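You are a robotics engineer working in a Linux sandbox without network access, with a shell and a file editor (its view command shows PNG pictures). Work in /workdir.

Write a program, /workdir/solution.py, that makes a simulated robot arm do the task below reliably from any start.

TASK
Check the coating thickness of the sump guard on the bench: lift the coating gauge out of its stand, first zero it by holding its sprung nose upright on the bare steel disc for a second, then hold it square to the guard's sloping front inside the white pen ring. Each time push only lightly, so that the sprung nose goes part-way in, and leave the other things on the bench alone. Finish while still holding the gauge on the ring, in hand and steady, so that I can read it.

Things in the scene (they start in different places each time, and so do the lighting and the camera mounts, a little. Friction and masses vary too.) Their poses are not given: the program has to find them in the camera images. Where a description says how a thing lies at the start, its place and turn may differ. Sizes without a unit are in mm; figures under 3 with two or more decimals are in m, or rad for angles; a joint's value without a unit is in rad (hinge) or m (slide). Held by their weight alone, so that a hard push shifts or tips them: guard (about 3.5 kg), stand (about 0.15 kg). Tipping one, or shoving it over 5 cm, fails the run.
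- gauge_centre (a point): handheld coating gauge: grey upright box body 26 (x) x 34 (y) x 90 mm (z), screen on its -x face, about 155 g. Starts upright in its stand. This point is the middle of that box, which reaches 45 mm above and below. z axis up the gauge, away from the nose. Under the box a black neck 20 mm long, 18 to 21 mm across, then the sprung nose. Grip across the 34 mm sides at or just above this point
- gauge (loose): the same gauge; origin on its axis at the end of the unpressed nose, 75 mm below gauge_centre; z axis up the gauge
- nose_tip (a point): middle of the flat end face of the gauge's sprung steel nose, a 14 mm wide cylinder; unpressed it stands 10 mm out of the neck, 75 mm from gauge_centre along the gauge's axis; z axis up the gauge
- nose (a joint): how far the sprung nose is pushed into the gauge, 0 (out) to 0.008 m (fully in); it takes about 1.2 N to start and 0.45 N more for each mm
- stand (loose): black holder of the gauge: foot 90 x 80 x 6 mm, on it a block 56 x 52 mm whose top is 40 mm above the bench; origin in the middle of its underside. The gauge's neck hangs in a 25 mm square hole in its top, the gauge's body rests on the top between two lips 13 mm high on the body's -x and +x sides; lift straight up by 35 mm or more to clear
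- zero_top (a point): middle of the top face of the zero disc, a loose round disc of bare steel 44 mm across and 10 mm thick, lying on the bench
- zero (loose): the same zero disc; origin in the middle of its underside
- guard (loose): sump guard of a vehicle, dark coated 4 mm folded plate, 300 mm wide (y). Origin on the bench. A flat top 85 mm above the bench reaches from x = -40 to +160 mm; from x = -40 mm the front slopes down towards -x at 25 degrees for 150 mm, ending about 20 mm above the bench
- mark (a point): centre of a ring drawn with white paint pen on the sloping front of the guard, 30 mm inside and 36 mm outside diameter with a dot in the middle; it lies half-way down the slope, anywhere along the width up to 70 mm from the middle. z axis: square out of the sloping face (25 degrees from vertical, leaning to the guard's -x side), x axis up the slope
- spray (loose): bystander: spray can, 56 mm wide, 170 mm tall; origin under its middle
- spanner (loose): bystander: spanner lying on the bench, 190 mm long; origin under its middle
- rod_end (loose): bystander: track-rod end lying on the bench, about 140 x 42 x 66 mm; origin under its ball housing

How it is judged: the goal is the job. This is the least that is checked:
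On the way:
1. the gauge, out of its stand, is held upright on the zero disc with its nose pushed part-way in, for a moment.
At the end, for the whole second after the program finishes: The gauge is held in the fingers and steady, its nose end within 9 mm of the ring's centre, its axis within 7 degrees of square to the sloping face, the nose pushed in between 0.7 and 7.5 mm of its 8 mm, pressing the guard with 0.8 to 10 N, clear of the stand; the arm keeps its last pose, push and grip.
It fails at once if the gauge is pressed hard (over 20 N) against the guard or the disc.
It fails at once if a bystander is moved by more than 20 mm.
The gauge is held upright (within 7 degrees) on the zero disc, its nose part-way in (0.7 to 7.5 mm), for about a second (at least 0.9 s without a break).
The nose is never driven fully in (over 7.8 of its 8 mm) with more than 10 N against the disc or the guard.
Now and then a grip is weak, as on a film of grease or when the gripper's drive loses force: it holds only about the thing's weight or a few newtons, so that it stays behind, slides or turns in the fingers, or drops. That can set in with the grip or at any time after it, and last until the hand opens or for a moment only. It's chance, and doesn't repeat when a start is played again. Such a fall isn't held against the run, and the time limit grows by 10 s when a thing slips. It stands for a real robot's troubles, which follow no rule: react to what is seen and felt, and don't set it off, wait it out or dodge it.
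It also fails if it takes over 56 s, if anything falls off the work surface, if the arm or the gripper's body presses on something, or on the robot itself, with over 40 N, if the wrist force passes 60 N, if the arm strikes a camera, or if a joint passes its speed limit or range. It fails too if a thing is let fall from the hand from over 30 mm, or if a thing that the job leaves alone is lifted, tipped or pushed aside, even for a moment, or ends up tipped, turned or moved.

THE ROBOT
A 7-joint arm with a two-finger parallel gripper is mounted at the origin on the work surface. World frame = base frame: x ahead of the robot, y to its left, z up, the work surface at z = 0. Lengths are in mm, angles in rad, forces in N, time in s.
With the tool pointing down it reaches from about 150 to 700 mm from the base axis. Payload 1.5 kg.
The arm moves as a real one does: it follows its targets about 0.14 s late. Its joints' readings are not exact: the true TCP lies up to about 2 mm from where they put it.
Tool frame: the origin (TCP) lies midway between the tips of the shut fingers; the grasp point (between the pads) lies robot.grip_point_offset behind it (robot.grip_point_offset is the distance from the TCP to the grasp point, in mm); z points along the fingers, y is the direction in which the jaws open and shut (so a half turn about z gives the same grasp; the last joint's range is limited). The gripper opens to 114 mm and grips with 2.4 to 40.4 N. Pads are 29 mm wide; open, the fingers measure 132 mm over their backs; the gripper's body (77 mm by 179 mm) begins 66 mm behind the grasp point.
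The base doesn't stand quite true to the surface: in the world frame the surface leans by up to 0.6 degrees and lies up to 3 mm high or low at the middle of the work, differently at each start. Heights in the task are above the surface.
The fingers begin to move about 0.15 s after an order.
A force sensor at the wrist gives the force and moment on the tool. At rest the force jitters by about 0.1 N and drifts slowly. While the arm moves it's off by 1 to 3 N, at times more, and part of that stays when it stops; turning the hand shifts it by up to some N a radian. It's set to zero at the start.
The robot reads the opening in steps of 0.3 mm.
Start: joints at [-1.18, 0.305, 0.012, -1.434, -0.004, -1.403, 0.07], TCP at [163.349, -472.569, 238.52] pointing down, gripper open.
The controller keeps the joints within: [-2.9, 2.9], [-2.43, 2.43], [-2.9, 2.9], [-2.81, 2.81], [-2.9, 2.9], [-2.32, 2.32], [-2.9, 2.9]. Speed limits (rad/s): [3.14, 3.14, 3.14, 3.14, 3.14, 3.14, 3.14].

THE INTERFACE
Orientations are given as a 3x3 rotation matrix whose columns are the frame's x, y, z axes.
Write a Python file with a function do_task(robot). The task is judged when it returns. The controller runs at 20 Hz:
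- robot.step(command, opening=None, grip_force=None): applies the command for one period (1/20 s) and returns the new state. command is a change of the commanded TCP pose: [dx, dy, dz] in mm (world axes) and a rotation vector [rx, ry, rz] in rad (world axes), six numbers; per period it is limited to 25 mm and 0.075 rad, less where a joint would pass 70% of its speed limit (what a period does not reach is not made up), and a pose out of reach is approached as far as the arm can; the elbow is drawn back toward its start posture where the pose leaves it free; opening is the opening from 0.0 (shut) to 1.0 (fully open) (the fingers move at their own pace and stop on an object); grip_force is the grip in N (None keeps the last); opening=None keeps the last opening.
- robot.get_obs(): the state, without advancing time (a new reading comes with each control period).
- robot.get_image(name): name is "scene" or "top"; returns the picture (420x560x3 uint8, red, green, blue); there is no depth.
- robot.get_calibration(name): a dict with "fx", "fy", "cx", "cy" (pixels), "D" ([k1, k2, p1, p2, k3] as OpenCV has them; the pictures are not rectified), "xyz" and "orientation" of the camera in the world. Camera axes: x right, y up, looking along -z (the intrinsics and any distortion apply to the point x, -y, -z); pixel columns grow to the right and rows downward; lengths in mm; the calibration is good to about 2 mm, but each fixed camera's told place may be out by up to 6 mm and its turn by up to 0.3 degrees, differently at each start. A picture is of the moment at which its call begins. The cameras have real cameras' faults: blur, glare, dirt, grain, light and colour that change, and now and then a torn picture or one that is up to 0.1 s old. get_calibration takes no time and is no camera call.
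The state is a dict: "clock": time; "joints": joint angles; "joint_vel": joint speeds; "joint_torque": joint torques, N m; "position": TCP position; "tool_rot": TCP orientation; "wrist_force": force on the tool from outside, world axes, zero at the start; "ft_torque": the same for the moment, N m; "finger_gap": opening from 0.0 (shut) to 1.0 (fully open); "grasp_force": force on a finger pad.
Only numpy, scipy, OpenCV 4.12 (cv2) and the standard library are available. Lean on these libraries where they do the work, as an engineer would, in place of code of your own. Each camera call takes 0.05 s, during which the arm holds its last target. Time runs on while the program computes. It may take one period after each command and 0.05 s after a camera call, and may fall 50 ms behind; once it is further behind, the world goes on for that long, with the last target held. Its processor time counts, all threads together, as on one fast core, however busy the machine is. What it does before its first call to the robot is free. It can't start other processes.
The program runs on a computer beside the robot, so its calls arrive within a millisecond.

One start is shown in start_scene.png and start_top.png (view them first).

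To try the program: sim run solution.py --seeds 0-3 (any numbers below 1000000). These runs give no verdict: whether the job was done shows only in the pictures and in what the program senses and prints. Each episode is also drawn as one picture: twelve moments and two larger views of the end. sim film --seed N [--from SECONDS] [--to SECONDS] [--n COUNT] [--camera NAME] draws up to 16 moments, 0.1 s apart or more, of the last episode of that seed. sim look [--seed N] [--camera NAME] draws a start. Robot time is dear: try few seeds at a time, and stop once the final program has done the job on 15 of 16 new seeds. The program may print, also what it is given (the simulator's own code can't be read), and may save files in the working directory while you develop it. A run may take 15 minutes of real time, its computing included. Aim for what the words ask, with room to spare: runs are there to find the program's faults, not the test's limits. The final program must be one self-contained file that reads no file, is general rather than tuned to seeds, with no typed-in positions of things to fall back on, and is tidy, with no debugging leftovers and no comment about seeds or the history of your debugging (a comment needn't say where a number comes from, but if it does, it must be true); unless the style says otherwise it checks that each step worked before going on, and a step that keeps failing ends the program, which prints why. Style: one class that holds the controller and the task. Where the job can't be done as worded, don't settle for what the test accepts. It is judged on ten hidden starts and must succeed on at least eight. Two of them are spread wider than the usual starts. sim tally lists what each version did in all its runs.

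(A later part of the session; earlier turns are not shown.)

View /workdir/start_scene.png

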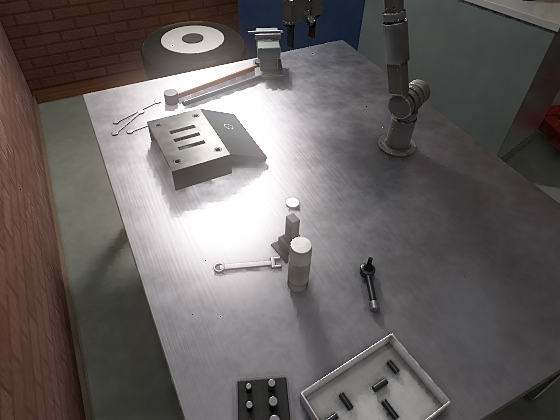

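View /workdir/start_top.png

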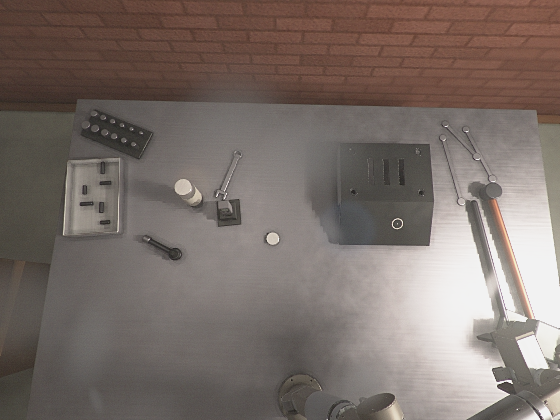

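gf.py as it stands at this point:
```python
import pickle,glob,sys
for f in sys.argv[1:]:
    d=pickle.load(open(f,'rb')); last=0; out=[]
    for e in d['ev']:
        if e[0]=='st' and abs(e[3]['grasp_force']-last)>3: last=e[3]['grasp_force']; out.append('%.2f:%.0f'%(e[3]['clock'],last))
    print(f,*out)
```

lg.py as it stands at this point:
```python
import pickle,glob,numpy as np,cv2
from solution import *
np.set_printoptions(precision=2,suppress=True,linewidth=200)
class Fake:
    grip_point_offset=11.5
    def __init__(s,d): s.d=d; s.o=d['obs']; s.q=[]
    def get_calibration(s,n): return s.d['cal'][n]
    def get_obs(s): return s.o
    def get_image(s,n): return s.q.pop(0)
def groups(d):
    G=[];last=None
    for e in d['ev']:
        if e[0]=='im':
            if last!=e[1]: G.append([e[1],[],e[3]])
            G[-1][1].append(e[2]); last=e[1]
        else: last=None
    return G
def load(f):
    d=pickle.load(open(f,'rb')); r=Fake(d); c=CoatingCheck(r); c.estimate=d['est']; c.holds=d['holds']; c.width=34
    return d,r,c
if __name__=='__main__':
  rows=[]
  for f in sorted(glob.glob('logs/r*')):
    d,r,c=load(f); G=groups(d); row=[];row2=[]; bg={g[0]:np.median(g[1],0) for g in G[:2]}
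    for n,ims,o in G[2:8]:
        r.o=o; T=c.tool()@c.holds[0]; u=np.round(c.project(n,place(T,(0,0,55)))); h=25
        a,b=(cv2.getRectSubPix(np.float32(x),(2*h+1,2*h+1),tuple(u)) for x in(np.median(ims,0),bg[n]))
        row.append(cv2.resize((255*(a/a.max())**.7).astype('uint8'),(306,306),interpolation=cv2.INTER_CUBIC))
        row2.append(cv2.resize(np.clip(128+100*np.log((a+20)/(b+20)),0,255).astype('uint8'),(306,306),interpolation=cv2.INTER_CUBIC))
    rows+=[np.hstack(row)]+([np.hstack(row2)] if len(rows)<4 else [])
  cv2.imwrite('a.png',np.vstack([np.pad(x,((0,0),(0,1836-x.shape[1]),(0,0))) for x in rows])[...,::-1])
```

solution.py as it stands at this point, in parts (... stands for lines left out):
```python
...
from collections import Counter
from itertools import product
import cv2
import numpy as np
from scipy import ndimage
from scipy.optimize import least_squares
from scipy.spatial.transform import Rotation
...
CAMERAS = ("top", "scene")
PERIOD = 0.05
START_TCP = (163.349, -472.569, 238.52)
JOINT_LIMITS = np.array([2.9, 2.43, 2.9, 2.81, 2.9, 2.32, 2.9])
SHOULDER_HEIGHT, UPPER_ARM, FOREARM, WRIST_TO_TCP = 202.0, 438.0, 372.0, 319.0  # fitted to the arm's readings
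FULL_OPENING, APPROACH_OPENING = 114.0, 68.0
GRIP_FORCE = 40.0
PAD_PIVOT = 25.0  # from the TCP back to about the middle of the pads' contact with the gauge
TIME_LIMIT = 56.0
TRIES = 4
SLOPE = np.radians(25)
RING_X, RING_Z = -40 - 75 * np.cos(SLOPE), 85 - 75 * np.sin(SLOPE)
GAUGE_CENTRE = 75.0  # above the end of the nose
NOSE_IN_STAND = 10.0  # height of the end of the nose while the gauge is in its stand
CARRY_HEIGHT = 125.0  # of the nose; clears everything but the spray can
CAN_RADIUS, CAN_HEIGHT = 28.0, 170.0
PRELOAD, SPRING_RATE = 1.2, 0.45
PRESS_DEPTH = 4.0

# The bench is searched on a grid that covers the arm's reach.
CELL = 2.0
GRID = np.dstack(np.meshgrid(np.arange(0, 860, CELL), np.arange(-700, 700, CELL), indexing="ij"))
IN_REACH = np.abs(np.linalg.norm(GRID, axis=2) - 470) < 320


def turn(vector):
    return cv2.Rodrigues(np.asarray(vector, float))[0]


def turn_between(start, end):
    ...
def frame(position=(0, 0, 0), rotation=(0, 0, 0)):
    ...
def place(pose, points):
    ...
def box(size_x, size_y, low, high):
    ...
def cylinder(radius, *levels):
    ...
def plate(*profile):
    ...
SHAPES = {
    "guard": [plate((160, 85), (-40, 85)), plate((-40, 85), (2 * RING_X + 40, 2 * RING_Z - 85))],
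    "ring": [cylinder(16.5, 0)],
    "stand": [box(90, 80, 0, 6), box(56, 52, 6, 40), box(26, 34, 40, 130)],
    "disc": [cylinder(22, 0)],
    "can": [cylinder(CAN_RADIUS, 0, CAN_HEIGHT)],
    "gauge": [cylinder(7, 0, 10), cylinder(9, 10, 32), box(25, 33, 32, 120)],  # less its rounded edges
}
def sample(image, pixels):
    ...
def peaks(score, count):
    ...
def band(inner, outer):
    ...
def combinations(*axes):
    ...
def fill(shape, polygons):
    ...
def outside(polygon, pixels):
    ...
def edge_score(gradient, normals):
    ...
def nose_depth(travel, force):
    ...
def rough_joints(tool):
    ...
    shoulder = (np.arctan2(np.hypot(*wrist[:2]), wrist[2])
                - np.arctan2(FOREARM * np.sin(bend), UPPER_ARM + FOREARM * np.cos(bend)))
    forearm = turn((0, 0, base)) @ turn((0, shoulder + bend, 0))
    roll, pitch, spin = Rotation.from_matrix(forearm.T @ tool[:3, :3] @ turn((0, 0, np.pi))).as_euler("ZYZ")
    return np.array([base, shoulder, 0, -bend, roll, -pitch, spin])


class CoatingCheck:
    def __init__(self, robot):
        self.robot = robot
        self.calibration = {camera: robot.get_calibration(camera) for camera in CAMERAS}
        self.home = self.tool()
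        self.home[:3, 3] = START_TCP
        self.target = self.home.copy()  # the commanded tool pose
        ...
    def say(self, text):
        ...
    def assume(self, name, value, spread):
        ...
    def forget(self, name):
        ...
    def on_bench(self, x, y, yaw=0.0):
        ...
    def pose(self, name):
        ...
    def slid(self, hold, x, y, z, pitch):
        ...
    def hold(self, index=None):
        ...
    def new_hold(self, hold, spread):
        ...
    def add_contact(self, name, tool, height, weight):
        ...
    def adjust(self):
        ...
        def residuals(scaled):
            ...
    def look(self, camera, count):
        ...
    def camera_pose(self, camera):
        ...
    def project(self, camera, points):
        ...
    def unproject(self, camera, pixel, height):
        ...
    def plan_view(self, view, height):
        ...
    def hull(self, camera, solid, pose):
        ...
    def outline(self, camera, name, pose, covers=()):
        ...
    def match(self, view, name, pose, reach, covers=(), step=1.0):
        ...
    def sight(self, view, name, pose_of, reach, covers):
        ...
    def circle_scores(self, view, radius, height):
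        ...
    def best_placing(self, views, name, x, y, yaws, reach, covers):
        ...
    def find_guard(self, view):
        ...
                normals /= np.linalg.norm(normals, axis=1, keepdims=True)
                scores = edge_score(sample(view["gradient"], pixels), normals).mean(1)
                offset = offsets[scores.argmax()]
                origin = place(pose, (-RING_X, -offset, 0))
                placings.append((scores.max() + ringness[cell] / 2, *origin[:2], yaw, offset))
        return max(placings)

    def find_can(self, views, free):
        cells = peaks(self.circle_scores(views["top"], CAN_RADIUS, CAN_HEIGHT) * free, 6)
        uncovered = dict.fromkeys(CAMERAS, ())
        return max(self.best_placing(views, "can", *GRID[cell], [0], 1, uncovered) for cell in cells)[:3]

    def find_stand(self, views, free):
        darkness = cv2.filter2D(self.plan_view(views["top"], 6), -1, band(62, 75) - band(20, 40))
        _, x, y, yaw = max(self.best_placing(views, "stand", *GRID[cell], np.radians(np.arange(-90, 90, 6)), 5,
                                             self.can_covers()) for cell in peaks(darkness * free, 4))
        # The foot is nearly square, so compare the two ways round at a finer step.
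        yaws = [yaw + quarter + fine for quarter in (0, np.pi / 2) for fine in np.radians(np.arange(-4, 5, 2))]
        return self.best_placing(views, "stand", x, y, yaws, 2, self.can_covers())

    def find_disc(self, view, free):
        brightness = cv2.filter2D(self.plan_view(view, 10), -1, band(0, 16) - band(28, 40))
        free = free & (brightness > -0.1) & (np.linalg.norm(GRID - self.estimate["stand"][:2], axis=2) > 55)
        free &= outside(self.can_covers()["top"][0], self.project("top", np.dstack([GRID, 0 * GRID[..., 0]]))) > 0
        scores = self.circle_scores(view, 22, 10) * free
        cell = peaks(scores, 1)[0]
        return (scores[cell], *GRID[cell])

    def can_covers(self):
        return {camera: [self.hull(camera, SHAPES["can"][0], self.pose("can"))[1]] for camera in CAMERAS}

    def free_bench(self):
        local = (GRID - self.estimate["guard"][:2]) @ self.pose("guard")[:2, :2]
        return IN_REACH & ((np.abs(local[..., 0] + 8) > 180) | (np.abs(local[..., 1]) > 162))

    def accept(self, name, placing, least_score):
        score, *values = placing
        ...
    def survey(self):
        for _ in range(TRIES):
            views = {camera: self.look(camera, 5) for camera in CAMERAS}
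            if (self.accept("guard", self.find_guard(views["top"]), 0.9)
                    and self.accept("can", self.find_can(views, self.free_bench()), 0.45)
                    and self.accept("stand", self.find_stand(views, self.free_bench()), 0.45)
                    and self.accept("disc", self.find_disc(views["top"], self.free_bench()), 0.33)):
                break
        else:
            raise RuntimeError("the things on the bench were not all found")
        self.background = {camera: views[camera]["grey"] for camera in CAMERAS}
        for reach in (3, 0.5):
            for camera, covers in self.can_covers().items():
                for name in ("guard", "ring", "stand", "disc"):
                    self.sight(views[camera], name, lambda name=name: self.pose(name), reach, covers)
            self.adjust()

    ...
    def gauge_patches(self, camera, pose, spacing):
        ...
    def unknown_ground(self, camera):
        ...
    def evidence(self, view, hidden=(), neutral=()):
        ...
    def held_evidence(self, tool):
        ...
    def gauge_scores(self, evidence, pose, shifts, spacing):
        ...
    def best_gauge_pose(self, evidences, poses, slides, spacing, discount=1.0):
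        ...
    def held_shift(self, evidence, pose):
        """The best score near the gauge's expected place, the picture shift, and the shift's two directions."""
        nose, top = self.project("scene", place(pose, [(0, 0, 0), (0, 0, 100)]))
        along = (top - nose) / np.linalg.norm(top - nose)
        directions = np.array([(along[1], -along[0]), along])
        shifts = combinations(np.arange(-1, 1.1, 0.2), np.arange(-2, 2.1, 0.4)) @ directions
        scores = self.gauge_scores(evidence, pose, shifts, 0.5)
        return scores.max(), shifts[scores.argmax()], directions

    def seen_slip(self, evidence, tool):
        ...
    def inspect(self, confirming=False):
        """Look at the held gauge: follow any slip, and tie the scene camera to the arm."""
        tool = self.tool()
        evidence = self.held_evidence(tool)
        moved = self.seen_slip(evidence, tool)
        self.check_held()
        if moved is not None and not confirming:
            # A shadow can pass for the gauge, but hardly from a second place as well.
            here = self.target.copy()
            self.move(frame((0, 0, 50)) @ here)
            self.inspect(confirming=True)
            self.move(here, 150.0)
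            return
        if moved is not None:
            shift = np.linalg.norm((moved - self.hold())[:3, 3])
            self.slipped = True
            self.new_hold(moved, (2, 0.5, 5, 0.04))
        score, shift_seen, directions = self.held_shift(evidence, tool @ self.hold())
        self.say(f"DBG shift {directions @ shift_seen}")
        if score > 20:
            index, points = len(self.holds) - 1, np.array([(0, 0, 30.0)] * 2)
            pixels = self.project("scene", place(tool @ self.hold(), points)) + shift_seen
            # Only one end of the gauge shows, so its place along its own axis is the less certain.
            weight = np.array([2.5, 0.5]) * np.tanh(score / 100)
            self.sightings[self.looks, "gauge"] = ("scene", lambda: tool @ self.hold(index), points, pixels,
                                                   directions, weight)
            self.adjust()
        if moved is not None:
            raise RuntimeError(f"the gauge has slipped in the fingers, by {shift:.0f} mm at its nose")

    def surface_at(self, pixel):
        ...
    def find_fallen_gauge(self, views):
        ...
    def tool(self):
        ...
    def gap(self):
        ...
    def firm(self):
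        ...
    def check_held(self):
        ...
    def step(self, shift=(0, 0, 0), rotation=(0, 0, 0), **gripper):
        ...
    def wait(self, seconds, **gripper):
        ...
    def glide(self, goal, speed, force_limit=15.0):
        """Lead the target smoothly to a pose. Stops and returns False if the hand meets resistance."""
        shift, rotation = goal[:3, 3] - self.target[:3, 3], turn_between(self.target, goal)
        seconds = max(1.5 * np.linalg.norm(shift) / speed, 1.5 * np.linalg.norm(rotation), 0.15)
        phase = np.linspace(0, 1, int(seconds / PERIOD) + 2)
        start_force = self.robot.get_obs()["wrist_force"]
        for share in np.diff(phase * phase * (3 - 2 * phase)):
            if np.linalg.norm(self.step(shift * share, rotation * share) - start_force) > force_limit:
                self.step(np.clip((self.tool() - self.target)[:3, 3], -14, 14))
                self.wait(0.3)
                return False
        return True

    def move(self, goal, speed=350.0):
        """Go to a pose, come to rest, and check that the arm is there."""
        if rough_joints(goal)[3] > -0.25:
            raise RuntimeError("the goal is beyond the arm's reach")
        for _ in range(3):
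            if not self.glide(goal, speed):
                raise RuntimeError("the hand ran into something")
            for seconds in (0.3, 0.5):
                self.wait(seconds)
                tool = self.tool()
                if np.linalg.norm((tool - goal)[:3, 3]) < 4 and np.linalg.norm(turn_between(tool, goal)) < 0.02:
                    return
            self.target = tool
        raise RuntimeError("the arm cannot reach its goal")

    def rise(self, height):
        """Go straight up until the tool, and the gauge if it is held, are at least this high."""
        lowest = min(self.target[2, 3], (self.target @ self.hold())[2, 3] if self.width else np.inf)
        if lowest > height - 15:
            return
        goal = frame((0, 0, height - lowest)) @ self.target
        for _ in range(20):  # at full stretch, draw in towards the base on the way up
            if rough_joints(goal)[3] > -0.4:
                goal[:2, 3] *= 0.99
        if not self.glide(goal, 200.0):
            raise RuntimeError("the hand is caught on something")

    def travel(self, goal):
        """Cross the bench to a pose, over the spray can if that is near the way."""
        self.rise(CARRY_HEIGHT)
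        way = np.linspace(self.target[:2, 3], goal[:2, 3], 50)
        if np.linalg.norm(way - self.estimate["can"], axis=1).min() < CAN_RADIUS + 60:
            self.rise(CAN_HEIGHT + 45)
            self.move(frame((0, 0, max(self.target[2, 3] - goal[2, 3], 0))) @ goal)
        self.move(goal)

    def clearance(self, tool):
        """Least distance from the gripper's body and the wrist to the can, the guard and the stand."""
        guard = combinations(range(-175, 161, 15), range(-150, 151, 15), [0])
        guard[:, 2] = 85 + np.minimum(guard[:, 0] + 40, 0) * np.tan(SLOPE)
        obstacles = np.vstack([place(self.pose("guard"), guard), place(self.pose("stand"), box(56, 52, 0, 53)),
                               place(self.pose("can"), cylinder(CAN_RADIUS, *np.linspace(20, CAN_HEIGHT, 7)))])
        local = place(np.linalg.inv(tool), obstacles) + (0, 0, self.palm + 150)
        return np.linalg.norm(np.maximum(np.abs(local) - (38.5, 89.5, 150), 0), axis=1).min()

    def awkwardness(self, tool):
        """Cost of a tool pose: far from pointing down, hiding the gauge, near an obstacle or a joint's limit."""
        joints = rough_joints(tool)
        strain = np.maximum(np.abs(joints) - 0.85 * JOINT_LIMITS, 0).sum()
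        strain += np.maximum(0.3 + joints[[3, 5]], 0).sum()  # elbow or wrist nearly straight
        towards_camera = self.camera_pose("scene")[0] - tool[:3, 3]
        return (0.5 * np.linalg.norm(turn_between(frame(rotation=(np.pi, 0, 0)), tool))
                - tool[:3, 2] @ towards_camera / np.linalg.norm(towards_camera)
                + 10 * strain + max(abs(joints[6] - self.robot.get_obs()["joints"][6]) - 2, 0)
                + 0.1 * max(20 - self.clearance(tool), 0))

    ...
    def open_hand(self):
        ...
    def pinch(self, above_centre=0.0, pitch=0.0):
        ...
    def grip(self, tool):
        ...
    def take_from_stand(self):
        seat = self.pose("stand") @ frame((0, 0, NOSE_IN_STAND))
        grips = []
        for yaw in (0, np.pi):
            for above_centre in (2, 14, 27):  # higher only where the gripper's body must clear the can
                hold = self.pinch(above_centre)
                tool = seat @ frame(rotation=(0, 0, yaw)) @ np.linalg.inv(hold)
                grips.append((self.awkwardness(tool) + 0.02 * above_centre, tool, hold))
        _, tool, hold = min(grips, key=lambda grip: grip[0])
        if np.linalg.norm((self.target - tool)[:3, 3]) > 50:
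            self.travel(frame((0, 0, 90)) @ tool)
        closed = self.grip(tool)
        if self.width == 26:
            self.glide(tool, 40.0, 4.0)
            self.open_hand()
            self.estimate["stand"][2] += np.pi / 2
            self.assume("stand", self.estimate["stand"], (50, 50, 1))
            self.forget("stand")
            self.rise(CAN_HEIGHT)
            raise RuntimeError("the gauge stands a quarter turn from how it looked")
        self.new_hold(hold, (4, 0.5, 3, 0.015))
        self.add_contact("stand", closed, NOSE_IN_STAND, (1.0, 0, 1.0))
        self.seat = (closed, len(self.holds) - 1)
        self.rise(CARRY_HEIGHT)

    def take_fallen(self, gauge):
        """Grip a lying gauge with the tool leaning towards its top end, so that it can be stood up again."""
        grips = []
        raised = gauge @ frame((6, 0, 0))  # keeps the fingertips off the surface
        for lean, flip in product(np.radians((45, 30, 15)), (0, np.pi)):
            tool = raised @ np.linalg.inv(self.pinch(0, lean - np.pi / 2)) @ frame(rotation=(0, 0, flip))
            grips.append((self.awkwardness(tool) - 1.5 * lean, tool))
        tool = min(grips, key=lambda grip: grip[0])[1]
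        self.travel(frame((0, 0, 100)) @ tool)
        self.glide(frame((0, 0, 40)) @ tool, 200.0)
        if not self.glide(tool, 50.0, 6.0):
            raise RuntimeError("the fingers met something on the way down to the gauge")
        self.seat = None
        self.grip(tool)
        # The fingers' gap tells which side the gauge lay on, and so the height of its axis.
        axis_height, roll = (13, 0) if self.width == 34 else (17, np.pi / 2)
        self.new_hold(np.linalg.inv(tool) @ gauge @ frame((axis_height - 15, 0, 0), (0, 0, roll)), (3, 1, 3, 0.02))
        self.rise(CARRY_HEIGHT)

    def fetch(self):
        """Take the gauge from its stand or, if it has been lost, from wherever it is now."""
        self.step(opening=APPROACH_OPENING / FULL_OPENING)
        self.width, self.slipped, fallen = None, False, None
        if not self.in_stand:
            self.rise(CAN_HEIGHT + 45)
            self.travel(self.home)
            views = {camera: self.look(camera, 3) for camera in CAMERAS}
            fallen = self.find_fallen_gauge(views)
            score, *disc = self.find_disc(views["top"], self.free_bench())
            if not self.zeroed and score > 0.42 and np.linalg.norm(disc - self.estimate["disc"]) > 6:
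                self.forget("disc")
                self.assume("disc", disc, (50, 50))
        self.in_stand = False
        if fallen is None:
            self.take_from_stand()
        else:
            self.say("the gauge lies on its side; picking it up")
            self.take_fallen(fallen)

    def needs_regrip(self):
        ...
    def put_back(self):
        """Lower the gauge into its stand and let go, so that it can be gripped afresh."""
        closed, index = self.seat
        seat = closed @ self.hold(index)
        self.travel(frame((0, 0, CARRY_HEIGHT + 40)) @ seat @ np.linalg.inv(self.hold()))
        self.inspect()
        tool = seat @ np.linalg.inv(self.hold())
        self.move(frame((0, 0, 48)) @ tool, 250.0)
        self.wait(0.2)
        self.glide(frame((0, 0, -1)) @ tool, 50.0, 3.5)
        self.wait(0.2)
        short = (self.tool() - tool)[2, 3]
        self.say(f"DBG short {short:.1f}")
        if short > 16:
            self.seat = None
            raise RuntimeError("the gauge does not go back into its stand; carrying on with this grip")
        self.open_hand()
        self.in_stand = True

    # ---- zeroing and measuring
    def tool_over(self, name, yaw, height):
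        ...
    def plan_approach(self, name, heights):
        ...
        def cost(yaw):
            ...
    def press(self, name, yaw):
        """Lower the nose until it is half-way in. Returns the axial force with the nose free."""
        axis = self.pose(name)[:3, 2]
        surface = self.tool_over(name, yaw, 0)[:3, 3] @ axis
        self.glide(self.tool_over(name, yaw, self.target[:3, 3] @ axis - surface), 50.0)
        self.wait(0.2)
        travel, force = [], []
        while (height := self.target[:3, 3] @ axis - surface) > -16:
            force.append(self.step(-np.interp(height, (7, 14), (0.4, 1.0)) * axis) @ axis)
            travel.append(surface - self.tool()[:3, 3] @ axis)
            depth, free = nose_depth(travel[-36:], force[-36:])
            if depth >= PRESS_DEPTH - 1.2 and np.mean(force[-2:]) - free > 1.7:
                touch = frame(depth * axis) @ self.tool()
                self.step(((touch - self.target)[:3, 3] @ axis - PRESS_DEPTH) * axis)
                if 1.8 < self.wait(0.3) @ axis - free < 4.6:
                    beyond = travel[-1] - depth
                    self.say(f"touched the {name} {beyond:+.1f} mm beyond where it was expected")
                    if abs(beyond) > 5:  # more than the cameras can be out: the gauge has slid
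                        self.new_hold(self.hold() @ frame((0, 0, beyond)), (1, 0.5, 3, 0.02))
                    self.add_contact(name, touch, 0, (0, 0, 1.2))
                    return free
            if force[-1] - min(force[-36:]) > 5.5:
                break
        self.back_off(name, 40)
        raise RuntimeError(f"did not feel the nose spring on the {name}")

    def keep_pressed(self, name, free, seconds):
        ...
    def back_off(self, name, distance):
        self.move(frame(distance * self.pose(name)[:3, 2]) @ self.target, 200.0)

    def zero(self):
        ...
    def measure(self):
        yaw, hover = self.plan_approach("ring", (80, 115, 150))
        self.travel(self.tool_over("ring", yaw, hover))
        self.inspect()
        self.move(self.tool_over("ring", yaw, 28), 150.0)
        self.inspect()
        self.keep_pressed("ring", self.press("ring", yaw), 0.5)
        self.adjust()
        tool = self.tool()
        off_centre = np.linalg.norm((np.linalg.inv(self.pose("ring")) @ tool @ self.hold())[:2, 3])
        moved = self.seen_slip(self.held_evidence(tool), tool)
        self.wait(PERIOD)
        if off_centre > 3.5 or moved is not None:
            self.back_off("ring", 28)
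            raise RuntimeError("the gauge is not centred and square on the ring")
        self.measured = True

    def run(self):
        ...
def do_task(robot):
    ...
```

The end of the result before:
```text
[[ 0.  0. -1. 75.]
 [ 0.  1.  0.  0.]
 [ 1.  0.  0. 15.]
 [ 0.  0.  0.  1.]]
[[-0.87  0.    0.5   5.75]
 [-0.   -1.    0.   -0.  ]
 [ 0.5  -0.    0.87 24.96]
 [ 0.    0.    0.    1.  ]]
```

```bash
cd /workdir; sed -i 's|self.pinch(0, lean - np.pi / 2)|self.pinch(0, np.pi / 2 - lean)|' solution.py; python3 - <<'E'
from solution import *
class C: grasp_point=frame((0,0,-11.5))
lying = frame((0, 0, 15), (0, -np.pi / 2, 0)) @ frame((0, 0, -GAUGE_CENTRE))
print((lying@np.linalg.inv(CoatingCheck.pinch(C,0,np.pi/2-np.radians(30)))).round(2))
E
mv logs/* old/; cat solution.py wrap.txt > dev.py; sim run dev.py --seeds 100-107 > o.txt; grep -v "DBG shift\|drawn" o.txt | cut -c1-190; python3 gf.py logs/r*
```

```text
[[ 0.87  0.    0.5   5.75]
 [ 0.   -1.    0.   -0.  ]
 [ 0.5  -0.   -0.87  5.04]
 [ 0.    0.    0.    1.  ]]
seed 100: ran (27.83 s, 1.68 s of it while the program computed)
  peaks (forces smoothed over 0.04 s; joint_speed as a share of its limit): {'wrist_N': 2.37, 'joint_speed': 0.4}
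  printed:
      7.7 s  holding the gauge: 34 mm, 1.7 N
     10.6 s  DBG unmoved 203 moved 205 edges 0.32 0.30 shift [ 2.52 -0.   -5.94] -1
     14.7 s  touched the disc -1.2 mm beyond where it was expected
     16.0 s  held on the disc with 3.3 N
     17.4 s  DBG unmoved 189 moved 192 edges 0.32 0.31 shift [-2.08 -0.   -2.02] -2
     19.9 s  DBG unmoved 361 moved 361 edges 0.32 0.34 shift [ 0.  0. -3.] 0
     21.1 s  DBG unmoved 165 moved 167 edges 0.33 0.35 shift [ 0.  0. -3.] 0
     24.6 s  touched the ring +1.4 mm beyond where it was expected
     25.1 s  held on the ring with 2.7 N
     25.5 s  DBG unmoved 79 moved 80 edges 0.31 0.29 shift [-0.54  0.   -1.99] -1
     25.5 s  the gauge is on the ring and can be read
    logs/r218039189.pk after 1 s: dF [ 0.07  0.84 -0.19] gap 33.9 hold [array([ 0.53,  0.1 , -0.34,  0.  ])] nose in ring [-0.02  0.27 -4.47]
seed 101: ran (27.95 s, 1.8 s of it while the program computed)
  peaks (forces smoothed over 0.04 s; joint_speed as a share of its limit): {'wrist_N': 2.96, 'joint_speed': 0.24}
  printed:
      8.0 s  holding the gauge: 34 mm, 1.8 N
     10.3 s  DBG unmoved 326 moved 326 edges 0.39 0.39 shift [ 0.  0. -0.] -0
     14.5 s  touched the disc -0.6 mm beyond where it was expected
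     15.8 s  held on the disc with 3.3 N
     17.2 s  DBG unmoved 316 moved 317 edges 0.40 0.43 shift [-0.  0. -1.] -0
     20.2 s  DBG unmoved 329 moved 328 edges 0.25 0.25 shift [ 5.65 -0.    3.91] 1
     21.4 s  DBG unmoved 391 moved 395 edges 0.31 0.30 shift [ 0.69 -0.    4.07] -2
     24.8 s  touched the ring -0.7 mm beyond where it was expected
     25.3 s  held on the ring with 3.6 N
     25.6 s  DBG unmoved 221 moved 235 edges 0.24 0.23 shift [-0.99  0.    4.02] -3
     25.6 s  the gauge is on the ring and can be read
    logs/r218037861.pk after 1 s: dF [ 0.31  0.66 -0.21] gap 33.9 hold [array([-1.11, -0.27,  0.71, -0.  ])] nose in ring [ 0.29  0.74 -3.94]
seed 102: ran (27.37 s, 1.82 s of it while the program computed)
  peaks (forces smoothed over 0.04 s; joint_speed as a share of its limit): {'wrist_N': 3.66, 'joint_speed': 0.43}
  printed:
      7.4 s  holding the gauge: 34 mm, 1.7 N
      9.4 s  DBG unmoved 345 moved 346 edges 0.36 0.37 shift [-1.58  0.   -0.01] -1
     13.6 s  touched the disc +0.2 mm beyond where it was expected
     14.9 s  held on the disc with 3.3 N
     16.4 s  DBG unmoved 352 moved 345 edges 0.37 0.39 shift [-0.  0. -1.] -0
     19.7 s  DBG unmoved 396 moved 401 edges 0.27 0.27 shift [ 3.34 -0.    5.07] -1
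     20.9 s  DBG unmoved 319 moved 323 edges 0.30 0.35 shift [-0.67 -0.    4.99] -1
     24.2 s  touched the ring -1.0 mm beyond where it was expected
     24.7 s  held on the ring with 3.7 N
     25.0 s  DBG unmoved 90 moved 96 edges 0.23 0.21 shift [-1.68 -0.    4.95] -1
     25.1 s  the gauge is on the ring and can be read
    logs/r218025869.pk after 1 s: dF [-0.07 -0.05 -0.23] gap 33.9 hold [array([-1.78, -0.18,  0.4 , -0.  ])] nose in ring [ 0.23  0.59 -3.79]
seed 103: ran (28.56 s, 1.86 s of it while the program computed)
  peaks (forces smoothed over 0.04 s; joint_speed as a share of its limit): {'wrist_N': 2.63, 'joint_speed': 0.26}
  printed:
      8.0 s  holding the gauge: 34 mm, 1.6 N
     10.5 s  DBG unmoved 475 moved 471 edges 0.41 0.41 shift [-0.6  0.   1. ] -1
     14.8 s  touched the disc +0.2 mm beyond where it was expected
     16.1 s  held on the disc with 3.2 N
     17.6 s  DBG unmoved 434 moved 441 edges 0.42 0.40 shift [-1.59  0.    0.99] -1
     20.8 s  DBG unmoved 462 moved 465 edges 0.24 0.26 shift [-0. -0. -1.] -0
     21.9 s  DBG unmoved 434 moved 433 edges 0.24 0.23 shift [-1.59  0.    0.99] -1
     25.4 s  touched the ring -0.2 mm beyond where it was expected
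     25.9 s  held on the ring with 3.5 N
     26.2 s  DBG unmoved 396 moved 400 edges 0.27 0.19 shift [-1.63 -0.    2.99] -1
     26.3 s  the gauge is on the ring and can be read
    logs/r218033915.pk after 1 s: dF [ 0.11  0.9  -0.37] gap 33.9 hold [array([ 0.28, -0.01, -0.11,  0.  ])] nose in ring [ 0.19  0.18 -3.99]
seed 104: ran (27.87 s, 1.82 s of it while the program computed)
  peaks (forces smoothed over 0.04 s; joint_speed as a share of its limit): {'wrist_N': 2.98, 'joint_speed': 0.43}
  printed:
      7.8 s  holding the gauge: 34 mm, 1.9 N
     10.1 s  DBG unmoved 409 moved 403 edges 0.37 0.38 shift [ 0.  0. -3.] 0
     14.5 s  touched the disc +1.6 mm beyond where it was expected
     15.8 s  held on the disc with 3.7 N
     17.3 s  DBG unmoved 401 moved 400 edges 0.36 0.34 shift [-1.54  0.   -2.01] -1
     19.9 s  DBG unmoved 794 moved 783 edges 0.26 0.28 shift [10.44 -0.   -7.17] 1
     21.1 s  DBG unmoved 493 moved 468 edges 0.22 0.26 shift [ 3.51  0.   -3.09] 1
     24.7 s  touched the ring +1.7 mm beyond where it was expected
     25.2 s  held on the ring with 3.1 N
     25.5 s  DBG unmoved 316 moved 312 edges 0.28 0.29 shift [ 2.  0. -2.] -0
     25.6 s  the gauge is on the ring and can be read
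    logs/r218125087.pk after 1 s: dF [ 0.2  -0.13 -0.17] gap 33.6 hold [array([ 3.3 , -0.01, -1.59,  0.  ])] nose in ring [ 0.14  0.57 -4.45]
seed 105: ran (28.05 s, 1.85 s of it while the program computed)
  peaks (forces smoothed over 0.04 s; joint_speed as a share of its limit): {'wrist_N': 2.83, 'joint_speed': 0.23}
  printed:
      8.0 s  holding the gauge: 34 mm, 1.7 N
     10.3 s  DBG unmoved 337 moved 337 edges 0.21 0.21 shift [0. 0. 0.] 0
     14.6 s  touched the disc -0.2 mm beyond where it was expected
     15.9 s  held on the disc with 3.3 N
     17.3 s  DBG unmoved 345 moved 343 edges 0.24 0.25 shift [-0. -0. -1.] -0
     20.4 s  DBG unmoved 639 moved 643 edges 0.30 0.29 shift [0. 0. 1.] -0
     21.6 s  DBG unmoved 502 moved 502 edges 0.29 0.29 shift [ 0.01 -0.    3.  ] -0
     24.9 s  touched the ring -1.1 mm beyond where it was expected
     25.4 s  held on the ring with 3.4 N
     25.7 s  DBG unmoved 228 moved 231 edges 0.25 0.22 shift [-1.62 -0.    1.98] -1
     25.8 s  the gauge is on the ring and can be read
    logs/r218137994.pk after 1 s: dF [-0.27 -0.53 -1.13] gap 33.9 hold [array([-0.33,  0.05,  0.39,  0.  ])] nose in ring [-0.26  0.88 -3.75]
seed 106: ran (36.8 s, 3.1 s of it while the program computed)
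  peaks (forces smoothed over 0.04 s; joint_speed as a share of its limit): {'wrist_N': 2.48, 'joint_speed': 0.24}
  printed:
      8.6 s  holding the gauge: 34 mm, 1.9 N
     11.0 s  DBG unmoved 526 moved 515 edges 0.29 0.26 shift [-1.  0. -5.] -0
     15.4 s  touched the disc +0.5 mm beyond where it was expected
     16.7 s  held on the disc with 3.2 N
     18.1 s  DBG unmoved 559 moved 551 edges 0.26 0.19 shift [-0.02  0.   -8.  ] 0
     21.3 s  DBG unmoved 526 moved 514 edges 0.28 0.27 shift [ 3.47 -0.   -5.06] 1
     22.5 s  DBG unmoved 427 moved 415 edges 0.30 0.32 shift [ 3.47 -0.   -5.05] 1
     26.3 s  touched the ring +3.3 mm beyond where it was expected
     26.8 s  held on the ring with 3.3 N
     27.2 s  DBG unmoved 226 moved 250 edges 0.28 0.14 shift [-43.99   0.    37.61] -24
     27.8 s  measure: the gauge is not centred and square on the ring
     28.9 s  DBG unmoved 542 moved 537 edges 0.30 0.29 shift [ 0.99 -0.   -2.  ] 0
     30.1 s  DBG unmoved 428 moved 421 edges 0.28 0.31 shift [ 1.51 -0.   -2.04] 1
     33.6 s  touched the ring +0.6 mm beyond where it was expected
     34.1 s  held on the ring with 3.1 N
     34.5 s  DBG unmoved 254 moved 254 edges 0.32 0.26 shift [-1.13  0.    1.06] -2
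     34.5 s  the gauge is on the ring and can be read
    logs/r218160155.pk after 1 s: dF [ 0.15 -0.06  0.2 ] gap 33.9 hold [array([ 1.12, -0.38, -1.67,  0.  ])] nose in ring [-0.42 -0.22 -4.39]
seed 107: ran (27.94 s, 1.84 s of it while the program computed)
  peaks (forces smoothed over 0.04 s; joint_speed as a share of its limit): {'wrist_N': 2.78, 'joint_speed': 0.26}
  printed:
      7.6 s  holding the gauge: 34 mm, 2.1 N
     10.2 s  DBG unmoved 73 moved 115 edges 0.36 0.34 shift [ 4.49 -0.   -5.07] 1
     14.4 s  touched the disc -0.1 mm beyond where it was expected
     15.7 s  held on the disc with 3.0 N
     17.2 s  DBG unmoved 104 moved 133 edges 0.38 0.38 shift [ 2.53 -0.   -3.04] 1
     20.0 s  DBG unmoved 276 moved 286 edges 0.32 0.35 shift [2.42 0.   0.08] -1
     21.2 s  DBG unmoved 279 moved 278 edges 0.28 0.30 shift [ 1. -0.  0.] -0
     24.8 s  touched the ring +0.9 mm beyond where it was expected
     25.2 s  held on the ring with 3.2 N
     25.6 s  DBG unmoved 233 moved 237 edges 0.22 0.23 shift [-0.57  0.    0.03] -1
     25.6 s  the gauge is on the ring and can be read
    logs/r218137845.pk after 1 s: dF [-0.06  0.03 -0.46] gap 33.9 hold [array([ 1.33, -0.09, -0.33, -0.  ])] nose in ring [-1.42 -0.74 -4.09]
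8 run
logs/r218025869.pk 6.43:36 6.48:40
logs/r218033915.pk 6.99:36 7.04:40
logs/r218037861.pk 7.01:36 7.06:40 7.26:13 7.61:40
logs/r218039189.pk 6.66:37
logs/r218125087.pk 6.79:34 6.84:40
logs/r218137845.pk 6.61:38
logs/r218137994.pk 7.01:36 7.06:40
logs/r218160155.pk 7.63:39
```

```bash
cd /workdir; cat > t7.py <<'E'
from lg import *
import sys
T=[]
for f in sys.argv[1:]:
  d,r,c=load(f); row=[]
  for n in('scene','top'):
    R=c.pose('ring'); u=np.round(c.project(n,place(R,(0,0,12)))); h=12
    a=cv2.getRectSubPix(np.float32(np.mean(d['end'][n],0)),(2*h+1,)*2,tuple(u)); a=(a-a.min())/(np.percentile(a,97)-a.min())
    im=cv2.resize(np.clip(240*a**.7,0,255).astype('uint8'),(325,325),interpolation=cv2.INTER_CUBIC)
    for p in c.gauge_patches(n,R@frame((0,0,-4),(0,0,0))@frame(rotation=(0,0,turn_between(R,c.tool()@c.hold())@R[:3,2])),.15)[0][1:]: cv2.polylines(im,[cv2.convexHull(np.int32((p-u+12.5)*13))],True,(255,0,0))
    cv2.putText(im,f[-8:-3],(5,20),0,.6,(255,255,0),2)
    row.append(im)
  T.append(np.hstack(row))
while len(T)%3: T.append(T[0]*0)
cv2.imwrite('a.png',np.vstack([np.hstack(T[i:i+3]) for i in range(0,len(T),3)])[...,::-1])
E
python3 t7.py logs/r*
```

View /workdir/a.png

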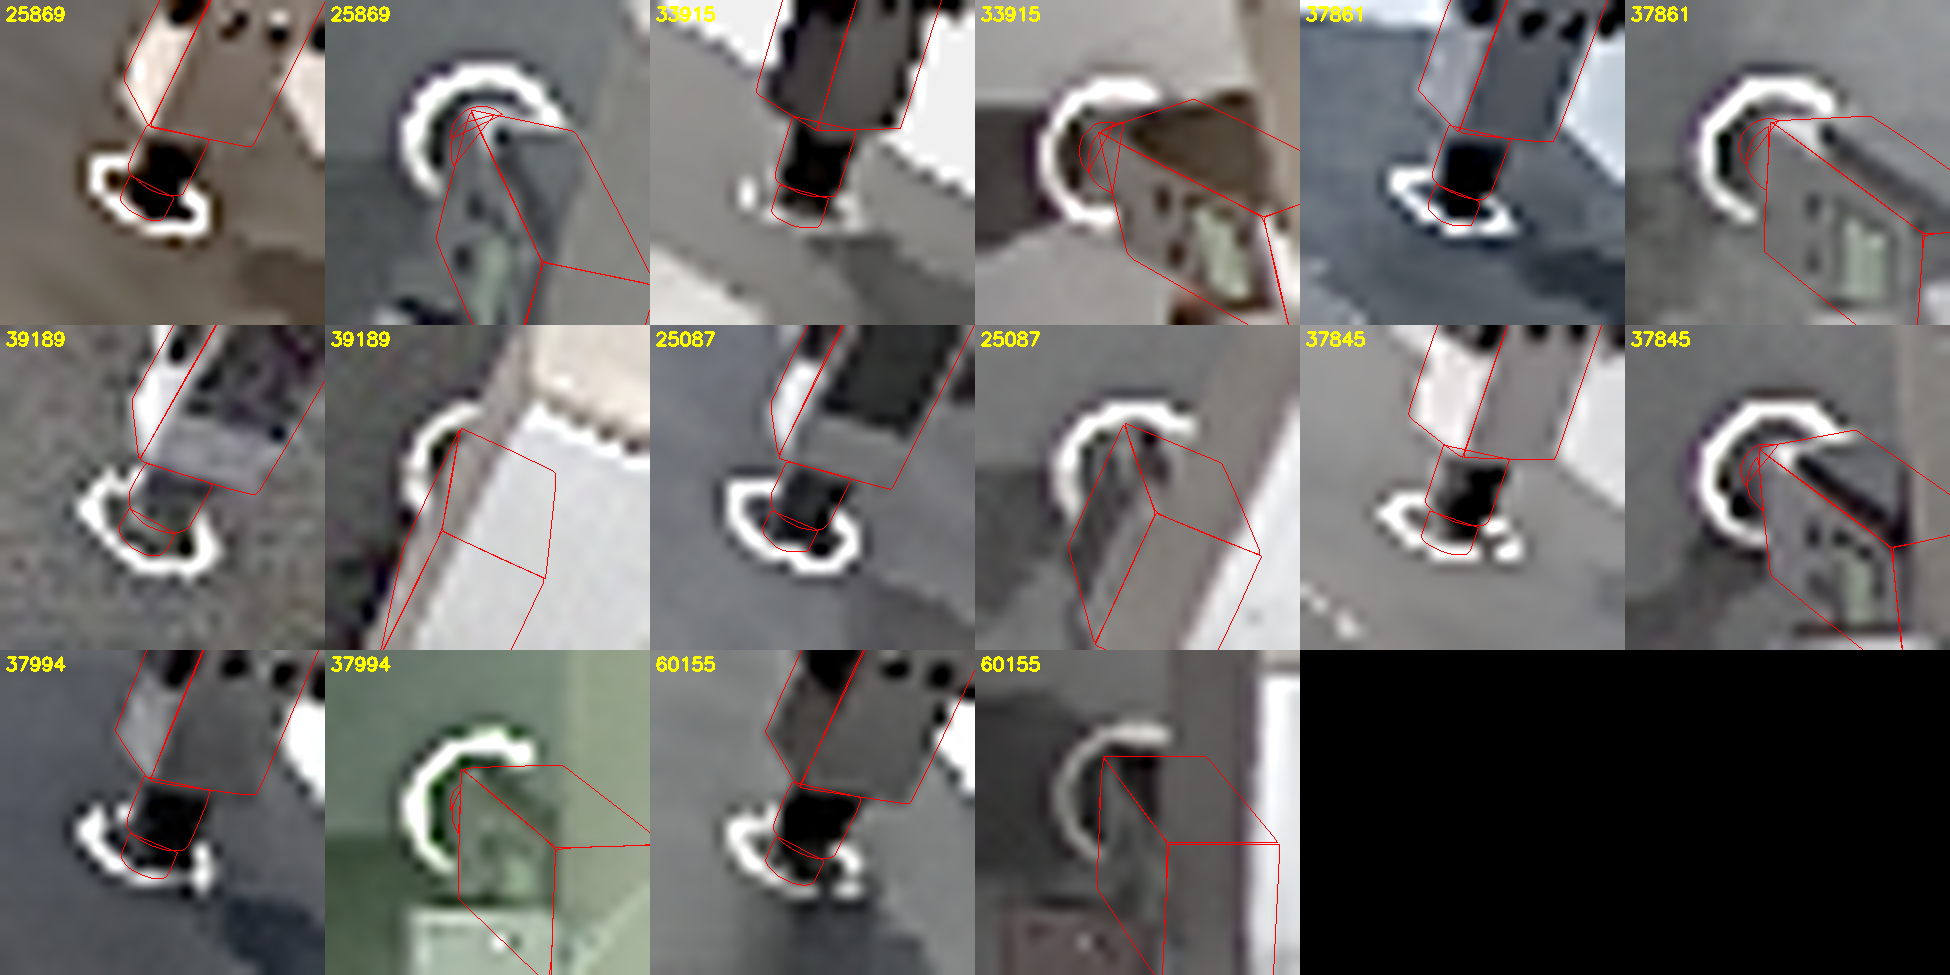

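```bash
cd /workdir; python3 - <<'E'
s=open('solution.py').read()
def rep(a,b):
    global s
    assert a in s,a
    s=s.replace(a,b)
rep('''# The bench is searched on a grid that covers the arm's reach.''','''# The bench is searched on a grid that covers the arm's reach and a margin for the can.''')
rep("np.arange(0, 860, CELL)","np.arange(0, 900, CELL)")
rep("IN_REACH = np.abs(np.linalg.norm(GRID, axis=2) - 470) < 320","IN_REACH = (np.linalg.norm(GRID, axis=2) > 150) & (np.linalg.norm(GRID, axis=2) < 800)")
rep("return IN_REACH & ((np.abs(local[..., 0] + 8) > 180) | (np.abs(local[..., 1]) > 162))","return (np.abs(local[..., 0] + 8) > 180) | (np.abs(local[..., 1]) > 162)")
rep("def free_bench(self):","def off_guard(self):")
rep("def find_can(self, views, free):","def find_can(self, views):"); rep("CAN_HEIGHT) * free, 6)","CAN_HEIGHT) * self.off_guard(), 8)")
rep("def find_stand(self, views, free):","def find_stand(self, views):")
rep('''        _, x, y, yaw = max(self.best_placing(views, "stand", *GRID[cell], np.radians(np.arange(-90, 90, 6)), 5,
                                             self.can_covers()) for cell in peaks(darkness * free, 4))
''','''        covers, yaws = self.can_covers(), np.radians(np.arange(-90, 90, 6))
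        _, x, y, yaw = max(self.best_placing(views, "stand", *GRID[cell], yaws, 5, covers)
                           for cell in peaks(darkness * IN_REACH * self.off_guard(), 5))
''')
rep('x, y, yaws, 2, self.can_covers())','x, y, yaws, 2, covers)')
rep("def find_disc(self, view, free):","def find_disc(self, view):")
rep("free = free & (brightness > -0.1) & (np.linalg","free = IN_REACH & self.off_guard() & (brightness > -0.1)  # the rod end's ball is round too, but dark\n        free &= (np.linalg")
rep('(np.linalg.norm(GRID - self.estimate["stand"][:2], axis=2) > 55)','np.linalg.norm(GRID - self.estimate["stand"][:2], axis=2) > 55')
s=s.replace(", self.free_bench())",")")
rep('''        cell = peaks(scores, 1)[0]
''','''        cell = peaks(scores, 1)[0]
        self.DBG = [(round(float(scores[c]), 2), round(float(brightness[c]), 2)) for c in peaks(scores, 2)]
''')
rep('''class CoatingCheck:''','''def drawn_in(tool):
    """A waypoint moved towards the base as far as is needed to keep the elbow bent."""
    tool = tool.copy()
    while rough_joints(tool)[3] > -0.4 and np.linalg.norm(tool[:2, 3]) > 300:
        tool[:2, 3] *= 0.995
    return tool


class CoatingCheck:''')
rep('''        if lowest > height - 15:
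            return
        goal = frame((0, 0, height - lowest)) @ self.target
        for _ in range(20):  # at full stretch, draw in towards the base on the way up
            if rough_joints(goal)[3] > -0.4:
                goal[:2, 3] *= 0.99
        if not self.glide(goal, 200.0):
            raise RuntimeError("the hand is caught on something")
''','''        if lowest > height - 15:
            return
        goal = frame((0, 0, height - lowest)) @ self.target
        waypoints = [goal]
        if not np.allclose(goal, drawn_in(goal)):  # get clear of the stand before drawing in
            waypoints = [frame((0, 0, min(45, height - lowest))) @ self.target, drawn_in(goal)]
        if not all(self.glide(waypoint, 200.0) for waypoint in waypoints):
            raise RuntimeError("the hand is caught on something")
''')
rep('''            self.move(frame((0, 0, max(self.target[2, 3] - goal[2, 3], 0))) @ goal)
        self.move(goal)''','''            self.move(drawn_in(frame((0, 0, max(self.target[2, 3] - goal[2, 3], 0))) @ goal))
        self.move(drawn_in(goal))''')
rep("self.move(frame((0, 0, 50)) @ here)","self.move(drawn_in(frame((0, 0, 50)) @ here))")
rep("self.move(frame(distance * self.pose(name)[:3, 2]) @ self.target, 200.0)","self.move(drawn_in(frame(distance * self.pose(name)[:3, 2]) @ self.target), 200.0)")
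rep('''        if rough_joints(goal)[3] > -0.25:
            raise RuntimeError("the goal is beyond the arm's reach")
''','')
rep('''        shift, rotation = goal[:3, 3] - self.target''','''        if rough_joints(goal)[3] > -0.2:
            raise RuntimeError("the goal is beyond the arm's reach")
        shift, rotation = goal[:3, 3] - self.target''')
rep("(38.5, 89.5, 150)","(45, 90, 150)"); rep("0.1 * max(20 - self.clearance","0.3 * max(20 - self.clearance")
rep("np.array([2.5, 0.5])","np.array([2.5, 1.0])")
rep("combinations(np.arange(-1, 1.1, 0.2),","combinations(np.arange(-1.4, 1.5, 0.2),")
rep('''            self.rise(CAN_HEIGHT)
''','''            self.in_stand = True
            self.rise(CAN_HEIGHT)
''')
rep('''        self.step(opening=APPROACH_OPENING / FULL_OPENING)
        self.width, self.slipped, fallen = None, False, None
        if not self.in_stand:
''','''        fallen = None
        if self.in_stand:
            self.step(opening=APPROACH_OPENING / FULL_OPENING)
        else:
            self.open_hand()
''')
rep('''                    if abs(beyond) > 5:''','''                    if name == "disc" and beyond > 7:  # that is the bench
                        break
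                    if abs(beyond) > 5:''')
rep('''            self.back_off("ring", 28)
''','''            self.target = tool
            self.back_off("ring", 28)
''')
open('master.py','w').write(s)
E
grep -v DBG master.py > solution.py
cat > t8.py <<'E'
import pickle,glob,numpy as np,time
from master import *
from lg import groups
np.set_printoptions(precision=2,suppress=True,linewidth=200)
class R:
    grip_point_offset=11.5
    def __init__(s,d,ims): s.d=d; s.i=0; s.ims=ims
    def get_calibration(s,n): return s.d['cal'][n]
    def get_obs(s): return s.d['obs']
    def get_image(s,n): s.i+=1; return s.ims[n][s.i%5]
def one(f):
    d=pickle.load(open(f,'rb')); ims=d if 'top' in d else {g[0]:g[1] for g in groups(d)[:2]}
    c=CoatingCheck(R(d,ims)); out=[]; acc=c.accept
    c.accept=lambda n,p,l:(out.append('%.2f'%p[0]),acc(n,p,l))[1]
    c.survey(); return f[-12:],*out,c.DBG,c.estimate['can'],c.estimate['stand'],c.estimate['disc'],'%.0f %.0f'%(np.linalg.norm(c.estimate['can']-c.estimate['stand'][:2]),np.linalg.norm(c.estimate['can']-c.estimate['disc']))
from multiprocessing import Pool
import sys
for r in Pool(4).map(one,sys.argv[1:]): print(*r)
E
OMP_NUM_THREADS=1 python3 t8.py data/* logs/r*
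```

```text
000_14398.pk 1.61 1.09 0.91 0.52 [(0.52, 0.22), (0.29, -0.03)] [694. 374.] [355.24 236.81   0.25] [635.87 251.62] 365 135
001_17223.pk 1.60 1.01 0.84 0.56 [(0.56, 0.18), (0.29, -0.04)] [706. 368.] [409.81  87.5   -0.4 ] [529.63 230.79] 408 223
002_18075.pk 1.58 0.82 0.93 0.65 [(0.65, 0.18), (0.27, -0.01)] [622. 426.] [639.04 260.7    0.4 ] [447.09 181.09] 166 301
003_21457.pk 1.64 0.97 0.86 0.60 [(0.6, 0.13), (0.32, -0.09)] [690. 376.] [506.47 223.03  -0.15] [648.75 227.42] 239 154
004_87244.pk 1.58 0.98 0.89 0.67 [(0.67, 0.26), (0.28, 0.25)] [610. 380.] [504.24 277.79   0.48] [365.93 243.45] 147 280
005_92867.pk 1.60 1.06 0.75 0.51 [(0.51, 0.21), (0.33, 0.26)] [613.46 392.14] [567.95 180.61   0.63] [393.49 312.65] 216 234
006_93018.pk 1.58 1.09 0.94 0.56 [(0.56, 0.38), (0.29, -0.03)] [694. 358.] [522.42 233.05   0.5 ] [664.58 168.37] 212 192
007_94218.pk 1.59 1.10 0.89 0.57 [(0.57, 0.26), (0.31, 0.13)] [641.63 433.43] [640.93 120.28   0.12] [392.75 259.33] 313 304
008_16680.pk 1.69 0.97 0.94 0.69 [(0.69, 0.27), (0.26, 0.05)] [644. 414.] [416.62 253.59  -0.08] [590.21 131.32] 278 288
009_19780.pk 1.54 1.15 0.83 0.56 [(0.56, 0.15), (0.27, -0.06)] [692.43 385.45] [677.68 181.95  -1.03] [365.95 352.02] 204 328
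010_22065.pk 1.68 1.11 0.93 0.61 [(0.61, 0.34), (0.31, 0.0)] [692. 390.] [487.94 292.53  -0.19] [644.82 206.31] 226 190
011_23395.pk 1.58 1.06 1.00 0.50 [(0.5, 0.12), (0.29, -0.1)] [638. 374.] [434.56  88.69   0.52] [532.19 292.93] 350 133
012_46229.pk 1.66 1.18 0.85 0.59 [(0.59, 0.22), (0.29, 0.01)] [708. 436.] [684.12  56.86   0.65] [512.65 280.36] 380 250
013_50820.pk 1.59 1.00 1.03 0.61 [(0.61, 0.14), (0.25, 0.51)] [685.93 450.51] [468.   112.55   0.48] [585.89  91.84] 402 372
014_51176.pk 1.57 0.99 0.96 0.56 [(0.56, 0.11), (0.28, -0.09)] [636.02 450.6 ] [522.71 311.65   0.32] [540.16 192.55] 179 275
015_56531.pk 1.66 0.92 0.94 0.54 [(0.54, 0.13), (0.33, 0.55)] [673.89 396.51] [368.57 218.59  -0.09] [607.93 344.47] 353 84
016_71424.pk 1.36 0.93 0.79 0.60 [(0.6, 0.2), (0.29, 0.03)] [660.31 418.6 ] [531.8  298.54  -0.04] [430.04 274.98] 176 271
017_80891.pk 1.70 0.47 1.11 0.62 [(0.62, 0.32), (0.31, 0.1)] [489.65 229.18] [503.39 229.69   0.52] [328.48 303.1 ] 14 177
018_81912.pk 1.68 0.90 1.01 0.62 [(0.62, 0.2), (0.26, 0.15)] [683.49 382.65] [667.64 155.38  -0.03] [518.22 131.28] 228 301
019_86501.pk 1.68 1.16 0.98 0.60 [(0.6, 0.15), (0.25, -0.06)] [652. 414.] [472.82 148.12  -0.16] [682.93 171.14] 321 245
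/020_2125.pk 1.62 0.93 0.97 0.55 [(0.55, 0.18), (0.27, -0.08)] [674.36 380.  ] [626.36 244.45   0.44] [478.84  79.91] 144 358
/021_8022.pk 1.61 0.95 0.82 0.54 [(0.54, 0.17), (0.34, 0.2)] [668. 408.] [626.82 210.21   0.36] [341.37 292.67] 202 346
022_12472.pk 1.63 1.10 0.93 0.62 [(0.62, 0.27), (0.26, -0.03)] [674.46 391.27] [532.98 120.03   0.15] [361.24 299.1 ] 306 326
023_13163.pk 1.64 1.08 0.92 0.57 [(0.57, 0.36), (0.3, -0.08)] [688. 430.] [475.97 178.4    0.25] [667.04 207.55] 329 223
024_27101.pk 1.65 1.04 1.00 0.60 [(0.6, 0.28), (0.27, 0.6)] [678.38 430.1 ] [389.39 296.72   0.19] [550.04 144.85] 318 313
025_33824.pk 1.52 1.02 0.93 0.60 [(0.6, 0.21), (0.29, 0.28)] [648. 368.] [417.09 146.65  -0.32] [465.68 261.44] 320 211
026_36587.pk 1.61 0.90 0.96 0.51 [(0.51, 0.09), (0.29, 0.12)] [684. 410.] [465.35 273.96   0.39] [462.29 139.3 ] 258 350
027_39422.pk 1.56 0.94 1.00 0.53 [(0.53, 0.17), (0.28, 0.13)] [684.43 409.8 ] [620.23 303.31   0.34] [500.26 175.82] 124 298
218025869.pk 1.61 1.08 0.87 0.56 [(0.56, 0.2), (0.25, 0.06)] [640.54 413.77] [538.19  77.98   0.27] [505.82 185.38] 351 265
218033915.pk 1.68 1.09 0.92 0.58 [(0.58, 0.26), (0.33, -0.09)] [610. 396.] [631.4  183.32  -0.16] [409.94 309.2 ] 214 218
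218037861.pk 1.63 0.85 0.88 0.63 [(0.63, 0.15), (0.3, -0.05)] [630. 422.] [554.22 225.73   0.59] [448.93 141.17] 210 334
218039189.pk 1.65 0.92 0.84 0.53 [(0.53, 0.21), (0.34, 0.19)] [662. 410.] [618.97 127.39   0.29] [370.   338.82] 286 301
218125087.pk 1.58 1.08 1.06 0.66 [(0.66, 0.29), (0.25, 0.03)] [640.3  435.01] [431.8  237.59   0.49] [523.35  66.08] 287 387
218137845.pk 1.62 0.88 0.92 0.49 [(0.49, 0.1), (0.33, -0.09)] [626. 380.] [367.45 220.05   0.08] [606.19 106.63] 304 274
218137994.pk 1.71 1.13 0.84 0.63 [(0.63, 0.23), (0.26, -0.01)] [694.35 439.9 ] [448.41 275.54   0.02] [603.24 136.8 ] 296 316
218160155.pk 1.72 1.01 0.90 0.63 [(0.63, 0.19), (0.26, 0.56)] [690. 390.] [667.58 161.8   -0.31] [494.05 309.95] 229 212
```

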